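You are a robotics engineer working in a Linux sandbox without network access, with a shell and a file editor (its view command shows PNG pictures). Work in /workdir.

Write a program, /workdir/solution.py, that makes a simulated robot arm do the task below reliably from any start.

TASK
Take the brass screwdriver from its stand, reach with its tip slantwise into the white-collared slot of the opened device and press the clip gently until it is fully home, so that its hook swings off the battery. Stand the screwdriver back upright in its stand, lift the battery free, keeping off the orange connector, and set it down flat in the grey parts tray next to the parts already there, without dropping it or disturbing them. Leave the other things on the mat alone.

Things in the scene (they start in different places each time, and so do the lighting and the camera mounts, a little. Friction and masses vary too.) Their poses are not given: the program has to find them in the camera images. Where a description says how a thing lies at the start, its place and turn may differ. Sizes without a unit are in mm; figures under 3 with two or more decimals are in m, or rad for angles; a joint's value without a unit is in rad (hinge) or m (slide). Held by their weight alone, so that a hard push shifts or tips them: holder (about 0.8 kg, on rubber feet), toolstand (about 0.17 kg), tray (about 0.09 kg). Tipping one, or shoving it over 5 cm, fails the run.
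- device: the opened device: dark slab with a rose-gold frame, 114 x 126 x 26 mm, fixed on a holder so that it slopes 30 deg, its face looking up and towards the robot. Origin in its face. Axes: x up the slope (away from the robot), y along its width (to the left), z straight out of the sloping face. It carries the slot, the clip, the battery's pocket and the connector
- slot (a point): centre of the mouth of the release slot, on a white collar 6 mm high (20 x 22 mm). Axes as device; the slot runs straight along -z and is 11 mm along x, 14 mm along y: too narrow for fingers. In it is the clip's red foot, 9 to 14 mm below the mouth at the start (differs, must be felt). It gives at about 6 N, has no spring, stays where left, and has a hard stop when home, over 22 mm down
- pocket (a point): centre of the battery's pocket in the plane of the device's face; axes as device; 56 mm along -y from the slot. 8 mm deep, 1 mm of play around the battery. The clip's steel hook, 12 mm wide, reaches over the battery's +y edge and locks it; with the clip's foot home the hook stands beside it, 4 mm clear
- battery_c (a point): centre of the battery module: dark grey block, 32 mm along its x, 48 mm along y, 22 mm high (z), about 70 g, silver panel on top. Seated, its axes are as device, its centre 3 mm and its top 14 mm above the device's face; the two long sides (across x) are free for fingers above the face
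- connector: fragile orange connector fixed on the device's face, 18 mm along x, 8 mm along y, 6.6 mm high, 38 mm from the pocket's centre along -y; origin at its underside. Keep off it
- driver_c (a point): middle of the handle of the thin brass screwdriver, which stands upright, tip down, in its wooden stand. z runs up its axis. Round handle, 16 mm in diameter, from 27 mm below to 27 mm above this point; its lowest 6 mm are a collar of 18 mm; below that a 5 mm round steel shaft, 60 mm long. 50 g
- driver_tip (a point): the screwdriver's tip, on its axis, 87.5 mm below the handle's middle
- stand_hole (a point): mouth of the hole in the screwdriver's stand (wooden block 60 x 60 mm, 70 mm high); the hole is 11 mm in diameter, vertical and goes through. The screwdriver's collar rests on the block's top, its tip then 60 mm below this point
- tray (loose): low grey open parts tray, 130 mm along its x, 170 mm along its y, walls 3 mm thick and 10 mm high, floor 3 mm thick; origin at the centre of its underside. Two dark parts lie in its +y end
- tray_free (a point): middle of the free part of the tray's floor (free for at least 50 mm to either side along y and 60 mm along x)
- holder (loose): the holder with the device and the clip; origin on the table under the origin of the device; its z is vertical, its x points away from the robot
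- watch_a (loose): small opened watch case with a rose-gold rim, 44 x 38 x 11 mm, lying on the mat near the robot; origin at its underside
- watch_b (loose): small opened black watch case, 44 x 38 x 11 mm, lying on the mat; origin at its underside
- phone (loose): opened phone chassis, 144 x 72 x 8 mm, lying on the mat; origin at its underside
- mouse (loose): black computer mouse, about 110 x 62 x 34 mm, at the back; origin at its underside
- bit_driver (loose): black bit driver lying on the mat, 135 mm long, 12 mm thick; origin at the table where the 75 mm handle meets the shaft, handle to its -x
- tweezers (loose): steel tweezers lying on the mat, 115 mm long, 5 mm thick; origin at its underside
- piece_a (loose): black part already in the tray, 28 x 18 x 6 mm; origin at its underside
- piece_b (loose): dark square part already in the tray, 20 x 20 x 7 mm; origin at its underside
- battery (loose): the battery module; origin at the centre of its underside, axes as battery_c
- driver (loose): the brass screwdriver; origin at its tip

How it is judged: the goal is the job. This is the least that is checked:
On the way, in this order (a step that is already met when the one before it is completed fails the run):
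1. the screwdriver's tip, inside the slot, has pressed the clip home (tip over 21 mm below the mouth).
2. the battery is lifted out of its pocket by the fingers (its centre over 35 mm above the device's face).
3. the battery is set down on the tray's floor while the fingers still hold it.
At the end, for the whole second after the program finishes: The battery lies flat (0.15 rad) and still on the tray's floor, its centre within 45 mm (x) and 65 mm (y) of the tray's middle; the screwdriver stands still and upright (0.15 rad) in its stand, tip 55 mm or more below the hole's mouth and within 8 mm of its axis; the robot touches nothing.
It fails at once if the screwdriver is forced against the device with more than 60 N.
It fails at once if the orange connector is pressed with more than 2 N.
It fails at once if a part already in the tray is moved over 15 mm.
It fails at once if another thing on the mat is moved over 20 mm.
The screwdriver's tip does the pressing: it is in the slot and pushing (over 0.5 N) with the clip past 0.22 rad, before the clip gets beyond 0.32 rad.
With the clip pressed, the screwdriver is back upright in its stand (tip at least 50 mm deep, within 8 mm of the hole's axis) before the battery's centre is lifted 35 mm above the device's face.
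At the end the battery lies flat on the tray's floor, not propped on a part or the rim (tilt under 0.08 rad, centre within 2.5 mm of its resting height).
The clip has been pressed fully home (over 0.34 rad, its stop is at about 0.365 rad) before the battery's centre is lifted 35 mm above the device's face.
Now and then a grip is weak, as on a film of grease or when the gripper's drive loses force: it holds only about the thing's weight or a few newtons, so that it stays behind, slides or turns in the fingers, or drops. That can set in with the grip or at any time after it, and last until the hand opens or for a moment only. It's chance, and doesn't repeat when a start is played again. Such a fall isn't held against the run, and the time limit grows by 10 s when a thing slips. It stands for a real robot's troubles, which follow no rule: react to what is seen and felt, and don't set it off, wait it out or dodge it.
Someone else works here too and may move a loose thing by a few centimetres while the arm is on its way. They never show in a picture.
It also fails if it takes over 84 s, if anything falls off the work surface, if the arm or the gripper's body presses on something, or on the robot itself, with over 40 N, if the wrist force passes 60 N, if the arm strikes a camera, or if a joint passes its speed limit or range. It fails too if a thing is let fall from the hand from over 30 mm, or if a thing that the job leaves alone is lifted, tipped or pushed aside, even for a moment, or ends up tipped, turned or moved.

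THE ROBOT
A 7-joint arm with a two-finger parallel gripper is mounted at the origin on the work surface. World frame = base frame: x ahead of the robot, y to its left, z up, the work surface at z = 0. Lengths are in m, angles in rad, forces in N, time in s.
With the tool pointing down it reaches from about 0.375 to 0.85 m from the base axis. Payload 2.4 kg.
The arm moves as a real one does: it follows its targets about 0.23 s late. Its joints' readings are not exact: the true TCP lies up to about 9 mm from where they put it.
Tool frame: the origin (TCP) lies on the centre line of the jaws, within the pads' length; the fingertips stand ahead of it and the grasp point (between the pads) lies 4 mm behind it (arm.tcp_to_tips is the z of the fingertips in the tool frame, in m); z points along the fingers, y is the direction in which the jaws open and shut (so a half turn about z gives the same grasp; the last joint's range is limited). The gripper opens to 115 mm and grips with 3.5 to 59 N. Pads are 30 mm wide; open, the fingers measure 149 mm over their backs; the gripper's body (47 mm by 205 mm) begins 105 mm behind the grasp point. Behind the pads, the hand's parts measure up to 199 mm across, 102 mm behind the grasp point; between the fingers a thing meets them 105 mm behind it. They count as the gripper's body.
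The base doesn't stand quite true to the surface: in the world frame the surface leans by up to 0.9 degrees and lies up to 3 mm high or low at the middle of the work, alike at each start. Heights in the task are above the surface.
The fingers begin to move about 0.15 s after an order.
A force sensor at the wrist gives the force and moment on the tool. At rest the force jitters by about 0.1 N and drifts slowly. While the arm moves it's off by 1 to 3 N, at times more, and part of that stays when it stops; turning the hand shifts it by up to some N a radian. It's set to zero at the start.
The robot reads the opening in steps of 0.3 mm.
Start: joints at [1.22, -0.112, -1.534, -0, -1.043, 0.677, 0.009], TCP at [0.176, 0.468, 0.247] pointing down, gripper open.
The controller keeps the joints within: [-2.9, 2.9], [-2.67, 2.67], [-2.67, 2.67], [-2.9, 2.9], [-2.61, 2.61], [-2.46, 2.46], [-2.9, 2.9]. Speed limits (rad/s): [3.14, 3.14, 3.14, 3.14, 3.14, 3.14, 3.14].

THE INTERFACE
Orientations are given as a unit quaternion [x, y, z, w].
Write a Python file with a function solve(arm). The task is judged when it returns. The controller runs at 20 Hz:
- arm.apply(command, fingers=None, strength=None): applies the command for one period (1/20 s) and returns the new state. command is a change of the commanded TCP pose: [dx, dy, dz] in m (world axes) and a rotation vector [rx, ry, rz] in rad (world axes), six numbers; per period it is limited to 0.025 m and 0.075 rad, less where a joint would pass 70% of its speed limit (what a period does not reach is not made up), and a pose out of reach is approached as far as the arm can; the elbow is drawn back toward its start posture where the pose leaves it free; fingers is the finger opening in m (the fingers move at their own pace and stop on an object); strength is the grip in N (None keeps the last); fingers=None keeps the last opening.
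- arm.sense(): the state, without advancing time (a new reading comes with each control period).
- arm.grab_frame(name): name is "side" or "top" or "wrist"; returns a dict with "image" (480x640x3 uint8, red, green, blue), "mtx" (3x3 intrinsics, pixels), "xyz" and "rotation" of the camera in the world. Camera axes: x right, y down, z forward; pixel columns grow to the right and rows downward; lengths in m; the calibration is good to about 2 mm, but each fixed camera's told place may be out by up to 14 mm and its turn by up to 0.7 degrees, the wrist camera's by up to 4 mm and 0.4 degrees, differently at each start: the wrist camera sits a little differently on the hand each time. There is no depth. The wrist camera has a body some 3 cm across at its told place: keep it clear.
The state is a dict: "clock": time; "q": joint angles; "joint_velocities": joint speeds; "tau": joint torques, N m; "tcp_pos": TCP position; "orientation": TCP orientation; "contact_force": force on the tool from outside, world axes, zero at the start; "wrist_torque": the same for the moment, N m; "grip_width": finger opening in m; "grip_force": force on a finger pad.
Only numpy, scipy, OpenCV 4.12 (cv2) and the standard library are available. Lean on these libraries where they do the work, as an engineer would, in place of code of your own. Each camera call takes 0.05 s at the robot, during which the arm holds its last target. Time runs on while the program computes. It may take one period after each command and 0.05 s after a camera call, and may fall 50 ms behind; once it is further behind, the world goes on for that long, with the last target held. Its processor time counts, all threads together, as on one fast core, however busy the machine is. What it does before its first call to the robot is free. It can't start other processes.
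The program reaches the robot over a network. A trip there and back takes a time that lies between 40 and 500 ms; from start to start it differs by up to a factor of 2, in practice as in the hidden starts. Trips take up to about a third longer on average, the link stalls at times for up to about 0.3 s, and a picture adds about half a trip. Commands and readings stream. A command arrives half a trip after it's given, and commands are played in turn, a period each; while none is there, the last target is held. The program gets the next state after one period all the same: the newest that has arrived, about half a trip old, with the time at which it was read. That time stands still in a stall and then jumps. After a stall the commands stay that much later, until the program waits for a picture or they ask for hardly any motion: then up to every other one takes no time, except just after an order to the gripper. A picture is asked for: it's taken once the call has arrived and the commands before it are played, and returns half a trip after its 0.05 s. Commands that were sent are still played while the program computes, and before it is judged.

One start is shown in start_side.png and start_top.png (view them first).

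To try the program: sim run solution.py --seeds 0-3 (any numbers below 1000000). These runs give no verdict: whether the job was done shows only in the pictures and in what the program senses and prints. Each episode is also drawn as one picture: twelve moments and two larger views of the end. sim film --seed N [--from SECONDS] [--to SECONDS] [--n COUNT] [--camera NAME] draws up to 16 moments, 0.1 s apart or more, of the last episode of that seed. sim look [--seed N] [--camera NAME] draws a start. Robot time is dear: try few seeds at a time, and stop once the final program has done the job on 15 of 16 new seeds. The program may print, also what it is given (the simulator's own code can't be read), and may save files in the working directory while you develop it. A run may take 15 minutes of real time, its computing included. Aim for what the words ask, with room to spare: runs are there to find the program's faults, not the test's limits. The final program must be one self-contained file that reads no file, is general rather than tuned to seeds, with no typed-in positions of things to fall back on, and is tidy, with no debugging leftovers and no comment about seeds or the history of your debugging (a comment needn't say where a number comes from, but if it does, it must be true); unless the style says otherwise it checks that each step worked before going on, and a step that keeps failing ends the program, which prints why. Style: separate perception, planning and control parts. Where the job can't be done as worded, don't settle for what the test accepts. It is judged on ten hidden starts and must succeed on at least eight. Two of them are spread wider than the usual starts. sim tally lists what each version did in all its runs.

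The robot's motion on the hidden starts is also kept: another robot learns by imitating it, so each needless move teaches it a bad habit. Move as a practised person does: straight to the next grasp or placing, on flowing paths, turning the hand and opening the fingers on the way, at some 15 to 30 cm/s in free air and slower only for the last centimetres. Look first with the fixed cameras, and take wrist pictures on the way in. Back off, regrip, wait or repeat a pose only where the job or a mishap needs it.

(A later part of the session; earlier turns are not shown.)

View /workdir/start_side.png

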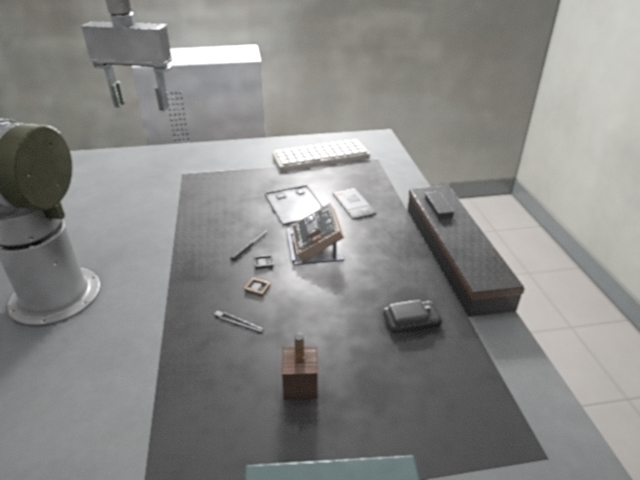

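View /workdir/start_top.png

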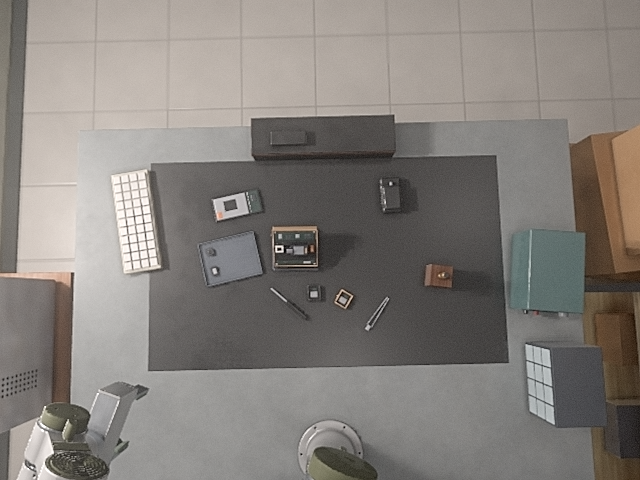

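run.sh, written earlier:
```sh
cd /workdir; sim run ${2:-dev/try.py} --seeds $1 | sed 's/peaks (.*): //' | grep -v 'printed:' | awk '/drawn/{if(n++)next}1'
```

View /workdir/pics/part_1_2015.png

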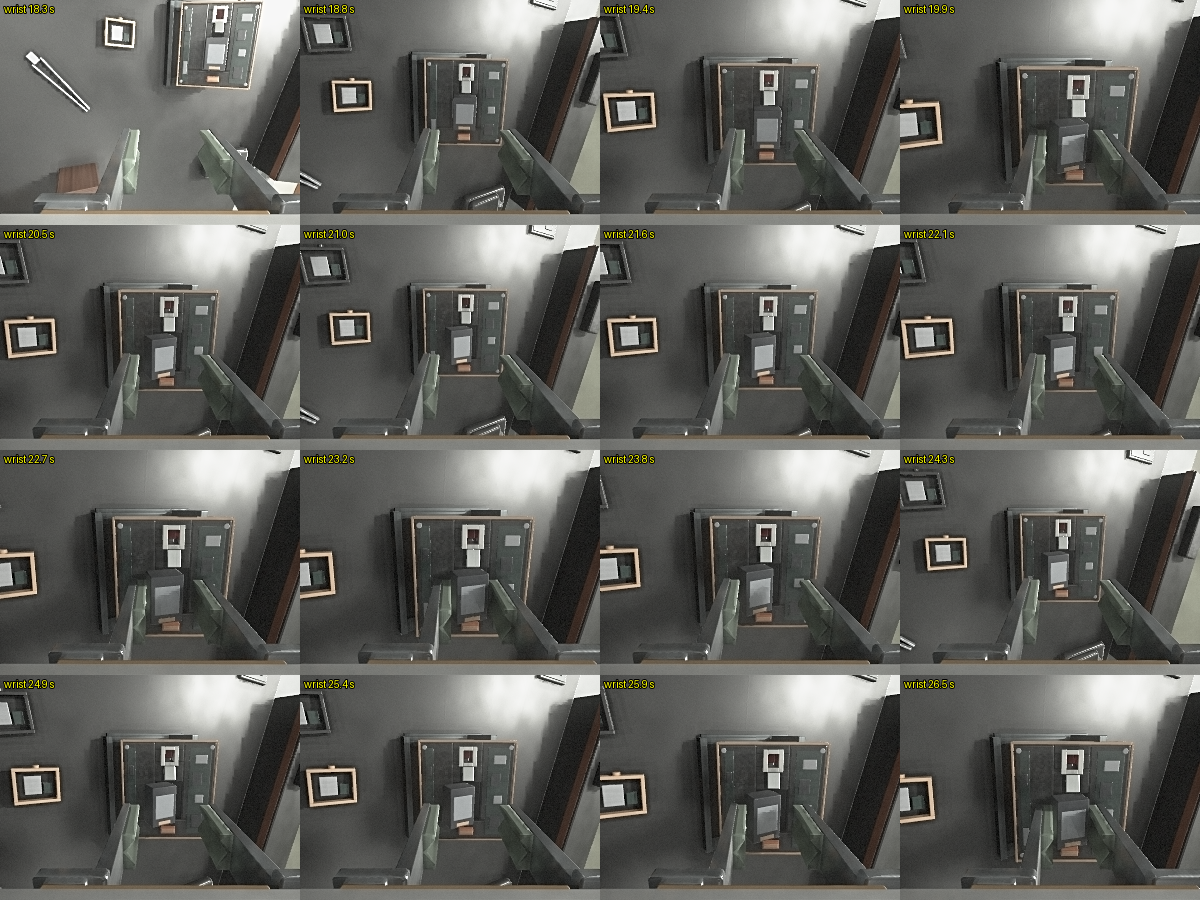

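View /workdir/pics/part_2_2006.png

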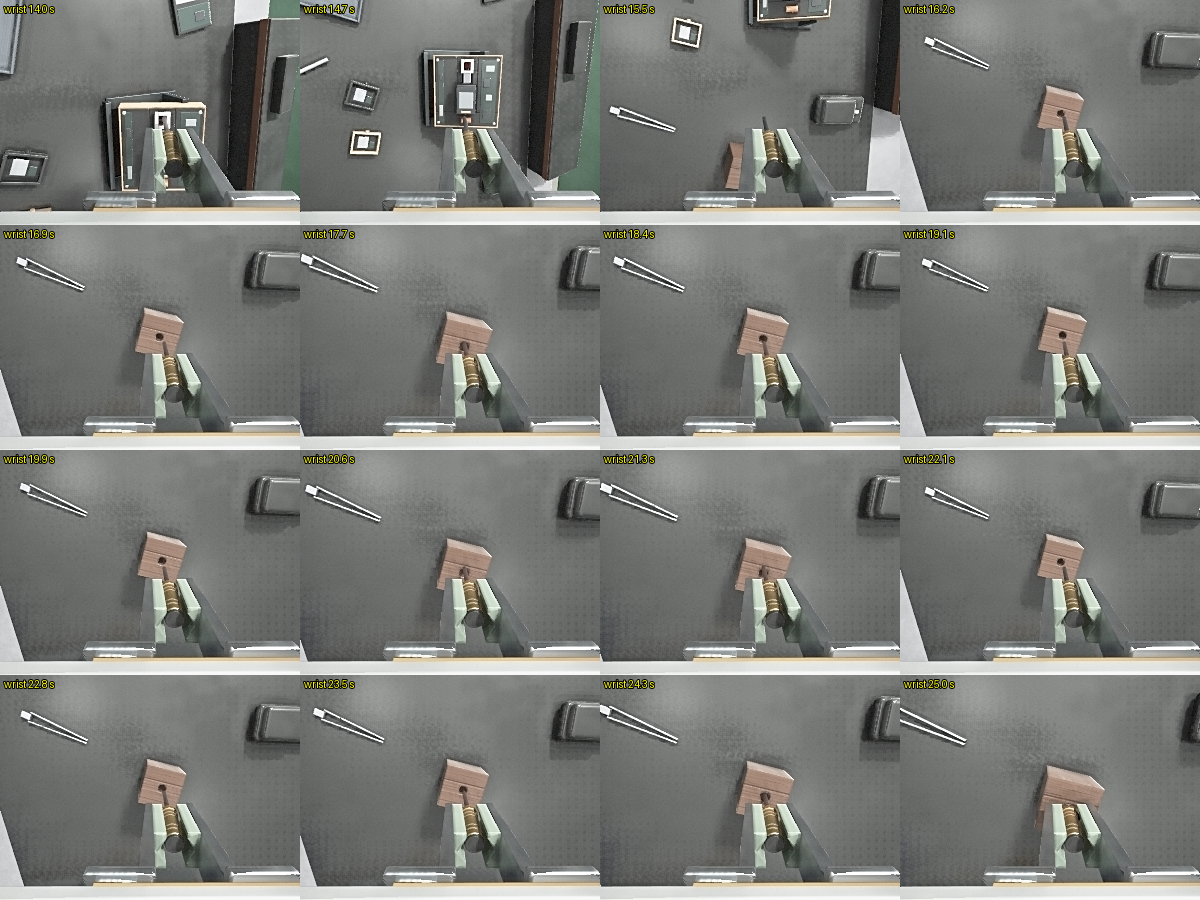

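```bash
cd /workdir && cat dev/run.sh dev/spy.py; grep -l "2015" /tmp/bash_jobs.*/*/stdout 2>/dev/null | head; sim run dev/try.py --seeds 2006,2015
```

```bash
cd /workdir && cat dev/p0_head.py dev/p1_core.py
```

```bash
cd /workdir && cat dev/p2_things.py
```

```text
cd /workdir; sim run ${2:-dev/try.py} --seeds $1 | sed 's/peaks (.*): //' | grep -v 'printed:' | awk '/drawn/{if(n++)next}1'
FAULTS={}

_solve=solve
def solve(arm):
    import pickle,traceback
    class Spy:
        tcp_to_tips=arm.tcp_to_tips
        log=[];pics=[];p=START_TARGET.copy();grips=0;want=None;fault=None
        def sense(s): return arm.sense()
        def apply(s,c,fingers=None,strength=None):
            if fingers is not None: s.want=fingers
            if fingers==0.0: s.grips+=1;s.t0=len(s.log)
            if s.fault and s.grips==s.fault[0] and s.want==0:
                n=len(s.log)-s.t0-round(s.fault[1]*20)
                if s.fault[2]=='weak':
                    if n==0: fingers,strength=0.0,3.5
                elif n==0: fingers=arm.sense()['grip_width']+.0015;print('FAULT at',arm.sense()['clock'])
                elif n==round(s.fault[2]*20): fingers=0.0
            r=arm.apply(c,fingers,strength);s.p=s.p+c[:3];s.log.append((s.p,fingers,r));return r
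        def grab_frame(s,n):
            f=arm.grab_frame(n);s.pics.append((n,f,arm.sense(),len(s.log)));s.fault=FAULTS.get(int(abs(s.pics[0][1]['xyz'].sum())*1e7)%10**6);return f
    s=Spy()
    try: _solve(s)
    except Exception: print(traceback.format_exc())
    finally:
        k=int(abs(s.pics[0][1]['xyz'].sum())*1e7)%10**6;print('key',k)
        pickle.dump((s.log,s.pics),open(f'/workdir/data/run_{k}.pkl','wb'))

def _wrap(name,fmt):
    f=globals()[name]
    def g(*a,**k):
        r=f(*a,**k);_notes.append(fmt(r,*a));return r
    globals()[name]=g
_notes=[]
_P=lambda p:' '.join(f'{x:.1f}' for x in [*p.translation*1e3,np.degrees(yaw_of(p))])
for _n in [n[7:] for n in list(globals()) if n.startswith('locate_') and n[7:] not in ('box','held_battery','driver_in_slot')]: _wrap('locate_'+_n,lambda r,*a,n=_n:f'{n}[{_P(r.pose)} s{r.support:.2f}]')
_wrap('calibrate_mount',lambda r,*a:f'mount s{r.support:.2f}')
_wrap('held_driver_reach',lambda r,*a:f'L={r and round(r*1e3,1)}')
_wrap('locate_driver_in_slot',lambda r,v,s:f'inslot {r is not None and (((s.inv()*r).translation*1e3).round(1),(s.inv()*r).rotation.as_rotvec(degrees=True).round(1))}')
_wrap('hook_edge',lambda r,*a:f'hook={r*1e3:.1f}')
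_wrap('locate_held_battery',lambda r,v,h,g:f'held{((g.inv()*r.pose).translation*1e3).round(1)}{(g.inv()*r.pose).rotation.as_rotvec(degrees=True).round(1)} s{r.support:.2f}')
_reach=Controller.approach
def _r(self,*legs,until,**k):
    r=_reach(self,*legs,until=until,**k)
    until=getattr(until,'__self__',None)
    if isinstance(until,ClipFeeler) and until.readings:
        d,p=np.array(list(until.readings.values())).T;_notes.append(f'PRESS {r} {d[0]*1e3:.1f}..{d[-1]*1e3:.1f} F{np.median(p):.1f}/{p[-1]:.1f}')
    elif r:_notes.append(f'touch {-legs[-1].pose.inv().apply(self.hand.translation)[2]*1e3:.1f} early')
    return r
Controller.approach=_r
_solve2=solve
def solve(arm):
    try:_solve2(arm)
    finally:print(' | '.join(_notes))
seed 2006: ran (29.16 s, 0.32 s of it while the program computed)
  peaks (forces smoothed over 0.04 s; joint_speed as a share of its limit): {'wrist_N': 17.3, 'joint_speed': 0.29}
  printed:
    Done: the screwdriver is in its stand and the battery lies in the tray.
    key 981433
    mount s0.72 | stand[533.5 -276.4 64.1 -20.3 s0.78] | device[643.1 36.3 47.7 -4.8 s0.99] | L=79.2 | PRESS True 16.1..28.0 F6.0/10.2 | stand[531.3 -275.4 62.8 -20.2 s0.82] | L=79.3 | touch 6.3 early | device[643.3 38.2 46.5 -4.8 s1.00] | hook=19.8 | tray[462.9 258.7 -4.5 -19.7 s0.84] | held[ 0.3  2.1 -1.3][-0.6  0.6 -0.1] s0.90 | touch 16.0 early
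seed 2015: ran (30.34 s, 0.15 s of it while the program computed)
  peaks (forces smoothed over 0.04 s; joint_speed as a share of its limit): {'wrist_N': 52.43, 'joint_speed': 0.32}
  printed:
    19.9 s: the fingers have missed the battery
    23.4 s: the fingers have missed the battery
    26.2 s: the fingers have missed the battery
    28.9 s: the fingers have missed the battery
    Stopped: take_battery was tried 4 times: the fingers have missed the battery
    key 129278
    mount s0.74 | stand[472.0 -285.4 56.6 17.3 s0.83] | device[609.1 -6.5 45.0 15.8 s0.99] | L=71.0 | PRESS True 14.4..28.0 F5.8/9.7 | stand[469.4 -283.1 59.0 17.2 s0.82] | L=72.5 | touch 9.7 early | device[610.8 -5.4 45.4 15.6 s0.99] | hook=19.8 | touch 7.4 early | device[611.1 -5.1 45.8 15.6 s1.00] | device[611.1 -5.1 45.8 15.6 s0.98] | touch 13.8 early | device[629.9 -3.0 45.5 17.4 s0.89] | touch 7.9 early
seed 2006 drawn, picture: /workdir/pics/film_104_2006.png
seed 2015 drawn, picture: /workdir/pics/film_104_2015.png
2 run
```

```text
"""Release the battery clip with the screwdriver, then move the battery to the parts tray.

Perception  finds things roughly in the top camera and fits edge models to wrist pictures.
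Planning    turns the poses found into hand poses and smooth, timed paths.
Control     streams the paths to the arm and watches force and grip.
Job         runs the steps in order, checks each one and repeats what has failed.

Lengths are in m, angles in rad, forces in N.
"""
from collections import Counter, deque, namedtuple
from contextlib import suppress
from functools import lru_cache, partial
from itertools import product

import cv2
import numpy as np
from scipy.ndimage import gaussian_filter1d
from scipy.optimize import least_squares
from scipy.spatial.transform import RigidTransform, Rotation

cv2.setNumThreads(1)

MM = 1e-3
UP = np.array([0.0, 0.0, 1.0])


def pose(position=(0, 0, 0), rotation=None):
    return RigidTransform.from_components(position, Rotation.identity() if rotation is None else rotation)


def shifted(frame, offset):
    """The frame moved by an offset in world axes."""
    return pose(offset) * frame


def raised(frame, height):
    """The frame moved along its own z axis."""
    return frame * pose(height * UP)


def about_z(angle):
    return Rotation.from_rotvec(angle * UP)


def axis(frame, index):
    return frame.as_matrix()[:3, index]


def yaw_of(frame):
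    x = axis(frame, 0)
    return np.arctan2(x[1], x[0])


def box(x, y, z):
    """Corners of a box, from its three ranges in mm."""
    return np.array(list(product(x, y, z))) * MM


# The robot.
PERIOD = 0.05
START_TARGET = np.array([0.176, 0.468, 0.247])  # the TCP target at the start, which the commands add to
FINGERTIPS = 8 * MM
TOLD_MOUNT = pose([-0.08065, 0.02032, -0.18372], Rotation.from_rotvec([-0.20414, 0.20387, -1.55973]))

# The things: their sizes, and places in their own frames.
SLOPE = Rotation.from_euler("y", -30, degrees=True)
DEVICE_HEIGHT = 53 * MM
DEVICE_BOX = box((-59, 59), (-65, 65), (-27, 3))
SLOT = pose([0, 45 * MM, 6 * MM])
SEATED_BATTERY = pose([-0.7 * MM, -11 * MM, 3 * MM])  # it rests against the lower wall of its pocket
STAND_HEIGHT = 70 * MM
STAND_BOX = box((-30, 30), (-30, 30), (-70, 0))
TRAY_BOX = box((-65, 65), (-85, 85), (0, 10))
TRAY_FREE = pose([0, -22 * MM, 3 * MM])
BATTERY_BOX = box((-16, 16), (-24, 24), (-11, 11))
SHAFT_LENGTH = 60.5 * MM
DRIVER_LENGTH = 114.5 * MM
LYING_TIP = pose([87.5 * MM, 0, 2 * MM], Rotation.from_euler("y", -91.2, degrees=True))  # the collar lifts it


class Failure(Exception):
    """The job cannot go on."""


# ======================================================================================
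# Perception
# ======================================================================================

# Colour channels, as weights of red, green and blue.
BRIGHT = (0.3, 0.59, 0.11)
RED = (1.0, -1.0, 0.0)
BLUE = (-1.0, 0.0, 1.0)
YELLOW = (0.0, 1.0, -1.0)
BRASS = (-0.4, 1.4, -1.0)
GREEN = (-0.5, 1.0, -0.5)
ANY_CHANGE = None

Fit = namedtuple("Fit", "pose support")


def sample(image, pixels):
    """Bilinear samples of an image at pixels of shape (rows, columns, 2)."""
    return cv2.remap(image, pixels.astype(np.float32), None, cv2.INTER_LINEAR)


class View:
    """A picture with its camera pose and a mask of the pixels that the hand leaves clear."""

    def __init__(self, frame, camera=None):
        self.frame = frame
        self.image = frame["image"].astype(np.float32)
        self.mtx = np.asarray(frame["mtx"])
        self.camera = told_pose(frame) if camera is None else camera
        self.matrix = self.mtx @ self.camera.inv().as_matrix()[:3]
        self.clear = np.zeros(self.image.shape[:2], np.float32)
        self.clear[4:-4, 4:-4] = 1

    def project(self, points):
        h = points @ self.matrix[:, :3].T + self.matrix[:, 3]
        return h[..., :2] / h[..., 2:]

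    def channel(self, weights):
        if weights is ANY_CHANGE:
            return self.image
        return cv2.GaussianBlur(cv2.transform(self.image, np.array([weights], np.float32)), (0, 0), 0.7)

    def colour_at(self, weights, points):
        """A colour channel's values where these points, of shape (rows, columns, 3), show."""
        return sample(self.image, self.project(points)) @ np.array(weights)

    def hide(self, corners):
        hull = cv2.convexHull(np.int32(np.round(self.project(corners))))
        cv2.fillConvexPoly(self.clear, hull, 0)

    def sees(self, pixels):
        return sample(self.clear, pixels[None])[0] > 0.99

    def edge_normals(self, edges, frame):
        """Pixels of a model's edge points, and the unit normals that point inside."""
        pixels = self.project(frame.apply(edges[:, 0]))
        along = self.project(frame.apply(edges[:, 1])) - pixels
        along /= np.linalg.norm(along, axis=1, keepdims=True)
        return pixels, np.column_stack([along[:, 1], -along[:, 0]])


def told_pose(frame):
    return pose(frame["xyz"], Rotation.from_quat(frame["rotation"]))


def outline(corners, spacing=2 * MM, closed=True):
    """Edge model of a polygon that runs anticlockwise around the more strongly coloured side.

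    Each row holds a point on the edge and a second point just ahead of it.
    """
    rows = []
    ends = np.roll(corners, -1, axis=0) if closed else corners[1:]
    for a, b in zip(corners, ends):
        count = max(1, round(np.linalg.norm(b - a) / spacing))
        points = a + np.outer((np.arange(count) + 1) / (count + 1), b - a)
        rows.append(np.stack([points, points + 0.01 * (b - a)], axis=1))
    return np.concatenate(rows)


def rectangle(x, y, z):
    """Anticlockwise corners of a level rectangle, from its ranges and height in mm."""
    return np.array([(x[0], y[0], z), (x[1], y[0], z), (x[1], y[1], z), (x[0], y[1], z)]) * MM


def circle(centre, radius, count=12):
    """Anticlockwise points of a level circle, from its centre and radius in mm."""
    a = np.linspace(0, 2 * np.pi, count, endpoint=False)
    return (np.array(centre) + radius * np.column_stack([np.cos(a), np.sin(a), 0 * a])) * MM


def silhouette(view, corners, frame, spacing=2 * MM):
    """Edge model of the outline of a convex body as the view shows it."""
    pixels = np.float32(view.project(frame.apply(corners)))
    return outline(corners[cv2.convexHull(pixels, clockwise=True, returnPoints=False).ravel()], spacing)


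@lru_cache(maxsize=4)
def edge_field(view, colour, blur, contrast):
    """Edge directions as complex numbers whose size nears 1 well above the contrast.

    Where any change counts, the numbers are squared, which makes opposite directions equal.
    """
    image = cv2.GaussianBlur(view.channel(colour), (0, 0), blur)
    gx, gy = (cv2.Sobel(image, cv2.CV_32F, i, 1 - i, scale=blur / 3) for i in (1, 0))
    if colour is ANY_CHANGE:
        xx, yy, xy = (cv2.transform(a * b, np.full((1, 3), 1 / 3)) for a, b in ((gx, gx), (gy, gy), (gx, gy)))
        gx, gy, contrast = xx - yy, 2 * xy, contrast ** 2
    gain = 1 / (cv2.magnitude(gx, gy) + contrast)
    return cv2.merge([gx * gain, gy * gain])


def search(view, colour, edges, guess, contrast, reach, step, turns, axes=np.eye(3)):
    """Slide an edge model along two axes, turn it about the third, and return the best pose."""
    distance = np.linalg.norm(guess.translation - view.camera.translation)
    blur = round(0.45 * step * view.mtx[0, 0] / distance, 1)
    field = edge_field(view, colour, blur, contrast) * view.clear[..., None]
    steps = np.arange(-reach, reach + step / 2, step)
    offsets = np.array(list(product(steps, steps))) @ axes[:2]
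    moves = np.float32(view.matrix[:, :3] @ offsets.T)[:, :, None]
    best_score, best = -np.inf, guess
    for turn in turns:
        frame = pose(guess.translation, Rotation.from_rotvec(turn * axes[2]) * guess.rotation)
        normals = view.edge_normals(edges, frame)[1] @ (1, 1j)
        wanted = np.complex64(normals ** 2 if colour is ANY_CHANGE else normals).view(np.float32)
        points = view.matrix[:, :3] @ frame.apply(edges[:, 0]).T + view.matrix[:, 3:]
        u, v, w = np.float32(points)[:, None] + moves
        scores = cv2.remap(field, u / w, v / w, cv2.INTER_NEAREST).reshape(len(offsets), -1) @ wanted
        if scores.max() > best_score:
            best_score, best = scores.max(), shifted(frame, offsets[scores.argmax()])
    return best


def find_edges(image, pixels, normals, radius):
    """Offset and height of the best edge along each normal, near edges being preferred.

    In a single channel the edge must rise; in a colour image any change counts.
    """
    offsets = np.arange(-radius - 1.5, radius + 1.6, 0.5)
    profile = sample(image, pixels[:, None] + offsets[None, :, None] * normals[:, None])
    rise, offsets = profile[:, 4:] - profile[:, :-4], offsets[2:-2]
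    if rise.ndim == 3:
        rise = np.linalg.norm(rise, axis=2)
    peak = (rise[:, 1:-1] >= rise[:, :-2]) & (rise[:, 1:-1] >= rise[:, 2:])
    index = (rise[:, 1:-1] * peak / (1 + (offsets[1:-1] / radius) ** 2)).argmax(axis=1)
    rows = np.arange(len(pixels))
    a, b, c = (rise[rows, index + i] for i in range(3))
    return offsets[index + 1] + 0.25 * (c - a) / np.maximum(2 * b - a - c, 1e-6), b * peak[rows, index]


def fit(view, colour, edges, guess, contrast, spread, radii=(6, 3, 2)):
    """Refine the pose of an edge model.

    spread says how far the guess may be out: three shifts and three turns, in its own axes.
    The support is the share of the visible model that lies on edges in the picture.
    """
    image = view.channel(colour)
    place = guess.as_matrix()[:3]

    def moved(x):
        d = x[:6] * spread
        return guess * pose(d[:3], Rotation.from_rotvec(d[3:]))

    def misses(x, points, found, normals):
        d = x[:6] * spread
        pixels = view.project((points @ cv2.Rodrigues(d[3:])[0].T + d[:3]) @ place[:, :3].T + place[:, 3])
        bloom = 0.0 if colour is ANY_CHANGE else 0.3 * x[6]  # bright patches show a little too large
        return ((pixels - found) * normals).sum(axis=1) - bloom

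    x, support = np.zeros(7), 0.0
    for radius in radii:
        pixels, normals = view.edge_normals(edges, moved(x))
        offsets, heights = find_edges(image, pixels, normals, radius)
        visible = view.sees(pixels)
        use = visible & (heights > contrast)
        if use.sum() < max(8, len(edges) / 5):
            return Fit(guess, 0.0)
        data = edges[use, 0], (pixels + offsets[:, None] * normals)[use], normals[use]
        scale = radius / 5

        def residuals(x):
            r = misses(x, *data) / scale
            return np.concatenate([np.sign(r) * np.sqrt(np.log1p(r * r)), x])

        x = least_squares(residuals, x, method="lm", ftol=1e-3).x
        support = (np.abs(misses(x, *data)) < 1.0).sum() / visible.sum()
    return Fit(moved(x), support)


def best_fit(results):
    return max(results, key=lambda result: result.support)
```

```text
def pad_edges(opening, silhouette_only):
    """Edge model of both pads, in the frame of the wrist camera at its told mount."""
    near, far, inner, tip, heel = -13.8, 16.2, opening / 2 / MM, 7.6, -51.5
    outer = inner + 8.8
    chains = [[(near, inner, tip), (near, outer, tip), (near, outer, heel)],
              [(far, outer, heel), (far, inner, heel), (far, inner, tip)]]
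    if not silhouette_only:
        chains.append([(near, outer, heel), (near, inner, heel), (near, inner, tip)])
    edges = np.concatenate([outline(np.array(chain[i:i + 2]) * MM, spacing, closed=False)
                            for chain in chains for i, spacing in enumerate((1 * MM, 3 * MM))])
    edges = np.concatenate([edges, edges[:, ::-1] * (1, -1, 1)])
    return TOLD_MOUNT.inv().apply(edges.reshape(-1, 3)).reshape(edges.shape)


def calibrate_mount(frame, opening):
    """The wrist camera's true pose on the hand, from where the open pads show in its picture."""
    view, spread = View(frame, pose()), np.array([2.5 * MM] * 3 + [0.004] * 3)
    rough = fit(view, GREEN, pad_edges(opening, True), pose(), 1.2, spread, (14, 8, 4))
    fine = fit(view, ANY_CHANGE, pad_edges(opening, False), rough.pose, 10, spread, (2.5, 1.5))
    return Fit(TOLD_MOUNT * fine.pose.inv(), min(rough.support, fine.support))


def wrist_view(frame, mount, opening):
    """The view of a wrist picture, with the hand masked, and the hand's pose when it was taken."""
    hand = told_pose(frame) * TOLD_MOUNT.inv()
    view = View(frame, hand * mount)
    half = opening / 2 / MM
    for side in (1, -1):
        view.hide(hand.apply(box((-17, 17), (side * (half - 1), side * (half + 18)), (-105, 9))))
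    view.hide(hand.apply(box((-24, 24), (-103, 103), (-125, -104))))
    return view, hand


# The frame's inner edge, the collar, the slot's mouth, three bright chips and four screws.
DEVICE_EDGES = np.concatenate(
    [outline(rectangle((-54.8, 54.8), (-60.8, 60.8), 2)[::-1], 8 * MM),
     outline(rectangle((-10, 10), (34, 56), 6)),
     outline(rectangle((-5.5, 5.5), (38, 52), 6)[::-1]),
     outline(rectangle((31, 45), (36, 46), 1.5), 3 * MM),
     outline(rectangle((33, 43), (-13, -3), 1.5), 3 * MM),
     outline(rectangle((-48, -42), (-43, -23), 1.5), 3 * MM)]
    + [outline(circle((x, y, 1), 2.5)) for x in (-50, 50) for y in (-55, 55)])


def locate_device(view, guess, reach):
    """Pose of the middle of the device's face, if it is within reach of the guess."""
    rough = search(view, BRIGHT, DEVICE_EDGES[::2], guess, 40, reach, 3 * MM, np.linspace(-0.3, 0.3, 9))
    return fit(view, BRIGHT, DEVICE_EDGES, rough, 12, np.array([0.01, 0.01, 0.01, 0.025, 0.015, 0.1]))


BOX_SPREAD = np.array([0.01, 0.01, 0.005, 0.006, 0.006, 0.2])


def locate_box(view, colour, corners, guess, reach, spacing):
    """Pose of a coloured box that stands on the table."""
    rough = search(view, colour, silhouette(view, corners, guess, 3 * spacing), guess, 8,
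                   reach, 5 * MM, np.linspace(-0.72, 0.72, 13))
    for radii in ((10, 6), (4, 2.5)):
        start = pose([*rough.translation[:2], guess.translation[2]], about_z(yaw_of(rough)))
        rough, support = fit(view, colour, silhouette(view, corners, start, spacing), start, 2.5, BOX_SPREAD, radii)
    return Fit(rough, support)


STAND_TOP = outline(rectangle((-30, 30), (-30, 30), 0))
STAND_HOLE = outline(circle((0, 0, 0), 5.5, 36))
STANDING_CAP = outline(circle((0, 0, 54), 8, 36))


def locate_stand(view, guess, reach, height_spread=8 * MM):
    """Pose of the mouth of the stand's hole.

    Glare can take the colour out of the stand's sides, so its sharp edges have the last word.
    """
    rough = locate_box(view, RED, STAND_BOX, guess, reach, 2 * MM).pose
    rough = pose([*rough.translation[:2], guess.translation[2]], about_z(yaw_of(rough)))
    edges = np.concatenate([STAND_TOP, STAND_HOLE, STANDING_CAP, silhouette(view, STAND_BOX, rough, 6 * MM)])
    near = search(view, ANY_CHANGE, edges, rough, 18, 20 * MM, 1 * MM, (-0.04, 0, 0.04))
    wood = view.colour_at(RED, near.apply(circle((0, 0, 0), 22))[None])
    if np.median(wood) < np.median(view.image[::16, ::16] @ RED) + 5:
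        return Fit(near, 0.0)
    edges = STAND_TOP if driver_stands_in(view, near) else np.concatenate([STAND_TOP, STAND_HOLE])
    spread = np.r_[BOX_SPREAD[:2], height_spread, BOX_SPREAD[3:]]
    return fit(view, ANY_CHANGE, edges, near, 10, spread, (4, 2.5, 1.5))


def locate_tray(view, guess, reach):
    return locate_box(view, BLUE, TRAY_BOX, guess, reach, 4 * MM)


def driver_stands_in(view, hole):
    """Whether the stand's hole is hidden by something yellower than the wood around it."""
    handle = view.colour_at(YELLOW, hole.apply(np.outer(np.arange(0, 16, 2) * MM, UP))[None])
    wood = view.colour_at(YELLOW, hole.apply(circle((0, 0, 0), 24))[None])
    return np.median(handle) > np.median(wood)


def held_driver_reach(view, hand):
    """How far ahead of the TCP the tip of a screwdriver in the pads' grooves lies, or None.

    Along the grooves, the grey cap is followed by the brass handle.
    """
    camera = hand.inv().apply(view.camera.translation) * (1, 1, 0)
    near_side = 8 * MM * camera / np.linalg.norm(camera)
    along = np.arange(-85, 60) * MM
    lines = [hand.apply(about_z(turn).apply(near_side) + np.outer(along, UP)) for turn in (-0.2, 0, 0.2)]
    brass = view.colour_at(BRASS, np.array(lines)).mean(axis=0)
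    match = np.correlate(brass, np.r_[np.full(20, -1 / 20), np.full(45, 1 / 45)])
    if match.max() < 4:
        return None
    cap = hand * pose((along[match.argmax() + 20] - 2 * MM) * UP)
    spread = np.array([0.3 * MM, 0.3 * MM, 3 * MM, 1e-4, 1e-4, 1e-4])
    cap = fit(View(view.frame, view.camera), ANY_CHANGE, outline(circle((0, 0, 0), 8.1, 36)), cap, 8, spread, (4, 2)).pose
    return hand.inv().apply(cap.translation)[2] + DRIVER_LENGTH


HANDLE_BODY = np.concatenate([circle((0, 0, z), 8, 16) for z in (-27, 25)])
LYING_HANDLE = outline(rectangle((-25, 27), (-8, 8), 0), 3 * MM)
LYING_SHAFT = outline(rectangle((27, 87.5), (-2.5, 2.5), 0))


def is_brass(view, points):
    return np.percentile(view.colour_at(BRASS, points[None]), 25) > np.median(view.image[::16, ::16] @ BRASS) + 4


def locate_driver_in_slot(view, slot):
    """Pose of the tip of a screwdriver that leans in the slot, or None."""
    rest = np.array([-3 * MM, 0, 0])  # where the shaft leans on the mouth's lower edge
    lean = Rotation.from_euler("y", -0.25)
    for reach in (30 * MM, 8 * MM):
        middle = slot * pose(rest, lean) * pose(65 * MM * UP)
        middle = search(view, BRASS, silhouette(view, HANDLE_BODY, middle), middle, 6, reach, 2 * MM, (0,),
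                        middle.rotation.as_matrix().T)
        lean = Rotation.align_vectors([slot.inv().apply(middle.translation) - rest], [UP])[0]
    cap = slot * pose(rest, lean) * pose(92 * MM * UP)
    rim = outline(circle((0, 0, 0), 8.1, 36))
    cap = search(view, ANY_CHANGE, rim, cap, 18, 8 * MM, 0.7 * MM, (0,), cap.rotation.as_matrix().T)
    cap, support = fit(view, ANY_CHANGE, rim, cap, 8, np.array([3 * MM, 3 * MM, 6 * MM, 1e-4, 1e-4, 1e-4]), (3, 2))
    cap = slot.inv().apply(cap.translation)
    tip = slot * pose(cap, Rotation.align_vectors([cap - rest], [UP])[0]) * pose(-DRIVER_LENGTH * UP)
    return tip if support > 0.5 and is_brass(view, tip.apply(np.outer(np.arange(58, 76, 2) * MM, UP))) else None


def locate_lying_driver(view, floor, reach):
    """Pose of the handle's middle of a lying screwdriver, with x towards its tip and z up."""
    turns = np.linspace(0, np.pi, 18, endpoint=False)
    rough = search(view, BRASS, LYING_HANDLE, raised(floor, 8.5 * MM), 8, reach, 4 * MM, turns)
    spread = np.array([5 * MM, 5 * MM, 0.3 * MM, 1e-4, 1e-4, 0.2])
    rough = fit(view, BRASS, LYING_HANDLE, rough, 2, spread).pose
    if not is_brass(view, rough.apply(np.outer(np.arange(-20, 21, 4) * MM, (1, 0, 0)))):
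        return Fit(rough, 0.0)
    edges = np.concatenate([LYING_HANDLE, LYING_SHAFT])
    return best_fit(fit(view, ANY_CHANGE, edges, rough * pose(rotation=about_z(turn)), 14, spread, (4, 2))
                    for turn in (0, np.pi))


def hook_edge(view, device):
    """The device's y at which the hook's bright top begins."""
    ys = np.arange(5, 26, 0.25)
    lines = [device.apply(np.column_stack([x + 0 * ys, ys, 18 + 0 * ys]) * MM) for x in (-3, 0, 3)]
    profile = np.median(view.colour_at(BRIGHT, np.array(lines)), axis=0)
    return ys[gaussian_filter1d(profile, 5, order=1).argmax()] * MM


# The silver panel and the label on the battery's top.
BATTERY_MARKS = np.concatenate([outline(rectangle((-12, 12), (-14, 14), 11)),
                                outline(rectangle((-8, 8), (-22, -18), 11))])

# The ways a battery can lie (flat, on a long side, on end), each with the height of its centre.
BATTERY_RESTS = [pose(11 * MM * UP), pose(16 * MM * UP, Rotation.from_euler("y", 90, degrees=True)),
                 pose(24 * MM * UP, Rotation.from_euler("x", 90, degrees=True))]


def fit_marked_battery(view, guess):
    edges = np.concatenate([BATTERY_MARKS, silhouette(view, BATTERY_BOX, guess, 4 * MM)])
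    return fit(view, ANY_CHANGE, edges, guess, 12, np.array([3 * MM] * 3 + [0.06] * 3), (5, 3, 2))


def locate_held_battery(view, hand, guess):
    """Pose of a battery between the pads, where it may have slid and turned."""
    axes = hand.rotation.as_matrix().T[[2, 0, 1]]
    rough = search(view, BRIGHT, BATTERY_MARKS, guess, 25, 14 * MM, 2 * MM, np.linspace(-0.8, 0.8, 17), axes)
    return best_fit(fit_marked_battery(view, start) for start in (guess, rough))


def locate_battery_on_device(view, device):
    """Pose of the battery in its pocket or, after a slip, askew on the device's face."""
    seated = device * SEATED_BATTERY
    found, support = fit_marked_battery(view, seated)
    if support > 0.6 and np.linalg.norm(seated.inv().apply(found.translation)[:2]) < 2.5 * MM:
        return Fit(seated, support)
    axes, turns = device.rotation.as_matrix().T, np.linspace(-1.5, 1.5, 21)
    starts = (search(view, BRIGHT, BATTERY_MARKS, raised(seated, height), 25, 45 * MM, 2 * MM, turns, axes)
              for height in (0, 4 * MM, 8 * MM))
    return best_fit(fit_marked_battery(view, start) for start in starts)


def upper_face(battery):
    """Corners, in order, of the battery's face that looks up."""
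    return BATTERY_BOX[battery.rotation.apply(BATTERY_BOX)[:, 2] > 0][[0, 1, 3, 2]]


def lying_battery_edges(view, battery):
    return np.concatenate([outline(upper_face(battery), 3 * MM), silhouette(view, BATTERY_BOX, battery, 3 * MM)])


def fit_lying_battery(view, guess):
    """Pose of a battery that lies the same way up as the guess, and close to it."""
    near = search(view, ANY_CHANGE, lying_battery_edges(view, guess), guess, 10, 14 * MM, 1.2 * MM, (-0.1, 0, 0.1))
    spread = np.abs(near.rotation.as_matrix().T) @ (3 * MM, 3 * MM, 0.7 * MM)
    return fit(view, ANY_CHANGE, lying_battery_edges(view, near), near, 12, np.r_[spread, [0.04] * 3], (4, 2))


def has_plain_grey_top(view, battery):
    face = upper_face(battery)
    rings = [outline(face.mean(axis=0) + share * (face - face.mean(axis=0)))[:, 0] for share in (0.2, 0.45, 0.7)]
    points = battery.apply(np.concatenate(rings))[None]
    low, high = np.percentile(view.colour_at(BRIGHT, points), (5, 95))
    return high < 1.5 * low and np.abs(view.colour_at(RED, points)).mean() < 8


def marks_outwards(view, battery):
    """The pose of a battery with a plain face up, turned so that z comes out of the face with the marks."""
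    over = pose(rotation=Rotation.from_euler("y", np.pi))
    if battery.inv().apply(view.camera.translation)[2] < 0:
        battery = battery * over
    facing, top = view.colour_at(BRIGHT, battery.apply([11 * MM * UP, upper_face(battery).mean(axis=0)])[None])[0]
    return battery if facing > 1.4 * top else battery * over


def locate_lying_battery(view, floor, reach):
    """Pose of a battery that lies on a level floor, with its marks or a plain face up."""
    turns = np.linspace(0, 2 * np.pi, 36, endpoint=False)
    rough = search(view, BRIGHT, BATTERY_MARKS[::2], floor * BATTERY_RESTS[0], 25, reach, 3 * MM, turns)
    marked = fit_marked_battery(view, rough)
    label = marked.pose.apply(rectangle((-5, 5), (-20.5, -19.5), 11))
    if marked.support > 0.7 and view.colour_at(BLUE, label[None]).max() < -12:
        return marked

    results = [Fit(floor, 0.0)]
    for _ in range(2):
        places = [search(view, ANY_CHANGE, outline(upper_face(rest), 5 * MM), floor * rest, 10, reach, 3 * MM,
                         turns[:18]) * rest.inv() for rest in BATTERY_RESTS]
        for place, rest, turn in product(places, BATTERY_RESTS, (0, np.pi / 2)):
            found, support = fit_lying_battery(view, place * pose(rotation=about_z(turn)) * rest)
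            if has_plain_grey_top(view, found):
                doubt = 0.15 if rest is BATTERY_RESTS[2] else 0  # an end also fits three edges of a larger face
                results.append(Fit(marks_outwards(view, found), support - doubt))
        if best_fit(results).support > 0.75:
            break
        for place in places:
            view.hide(place.apply(box((-25, 25), (-25, 25), (0, 25))))
    return best_fit(results)


class TableMap:
    """A picture redrawn from above on a level plane: columns along x, rows along y."""

    CORNER, SIZE, CELL = np.array([0.22, -0.58]), (280, 464), 2.5 * MM

    def __init__(self, view, height):
        self.height = height
        plane = np.array([[self.CELL, 0, self.CORNER[0]], [0, self.CELL, self.CORNER[1]], [0, 0, height], [0, 0, 1]])
        image = cv2.warpPerspective(view.image, view.matrix @ plane, self.SIZE,
                                    flags=cv2.INTER_LINEAR | cv2.WARP_INVERSE_MAP)
        grey = np.median(image[::4, ::4].reshape(-1, 3), axis=0)
        self.image = image * (grey.mean() / grey)

    def warmth(self, blur):
        red, _, blue = cv2.split(cv2.GaussianBlur(self.image, (0, 0), blur))
        return (red - blue) / (red + blue + 20)

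    def pose(self, cell, degrees):
        return pose([*(self.CORNER + self.CELL * np.array(cell)), self.height], about_z(np.radians(degrees)))

    def find_rectangle(self, masks, size, name):
        """Pose of the filled patch, in any of the masks, that is most like a rectangle of this size."""
        best_misfit, best = 0.8, None
        for mask in masks:
            mask = cv2.morphologyEx(np.uint8(mask), cv2.MORPH_OPEN, np.ones((5, 5)))
            for contour in cv2.findContours(mask, cv2.RETR_LIST, cv2.CHAIN_APPROX_SIMPLE)[0]:
                centre, (a, b), angle = cv2.minAreaRect(contour)
                if a > b:
                    a, b, angle = b, a, angle - 90
                x, y, w, h = cv2.boundingRect(contour)
                filled = mask[y:y + h, x:x + w].sum() / max(a * b, 1)
                misfit = np.abs(np.array([a, b]) * self.CELL / size - 1).sum() + 1.5 * max(0, 0.95 - filled)
                if misfit < best_misfit:
                    best_misfit, best = misfit, self.pose(centre, angle)
        if best is None:
            raise Failure(f"the top camera does not show the {name}")
        return best


def survey(view):
    """Rough poses of the stand, the device and the tray in the top camera's view."""
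    table = TableMap(view, STAND_HEIGHT)
    warmth = table.warmth(1)
    stand = table.find_rectangle((warmth > 0.045, warmth > 0.08), (0.064, 0.072), "stand")

    table = TableMap(view, DEVICE_HEIGHT)
    gold = np.clip(table.warmth(0.8), 0, 0.12)
    matches = []
    for angle in range(-42, 43, 6):
        ring = np.zeros((75, 75), np.float32)
        corners = cv2.boxPoints(((37, 37), (0.102 / table.CELL, 0.124 / table.CELL), angle))
        cv2.polylines(ring, [np.int32(corners * 16)], True, 1, 2, shift=4)
        _, score, _, corner = cv2.minMaxLoc(cv2.matchTemplate(gold, ring / ring.sum(), cv2.TM_CCOEFF))
        matches.append((score, angle, corner))
    score, angle, corner = max(matches)
    if score < 0.015:
        raise Failure("the top camera does not show the device")
    device = table.pose(np.add(corner, 37), angle) * pose(rotation=SLOPE)

    table = TableMap(view, 0)
    warmth = table.warmth(1.6)
    tray = table.find_rectangle((warmth < -0.018, warmth < -0.03, warmth < -0.045), (0.132, 0.172), "tray")
    return stand, device, tray
```

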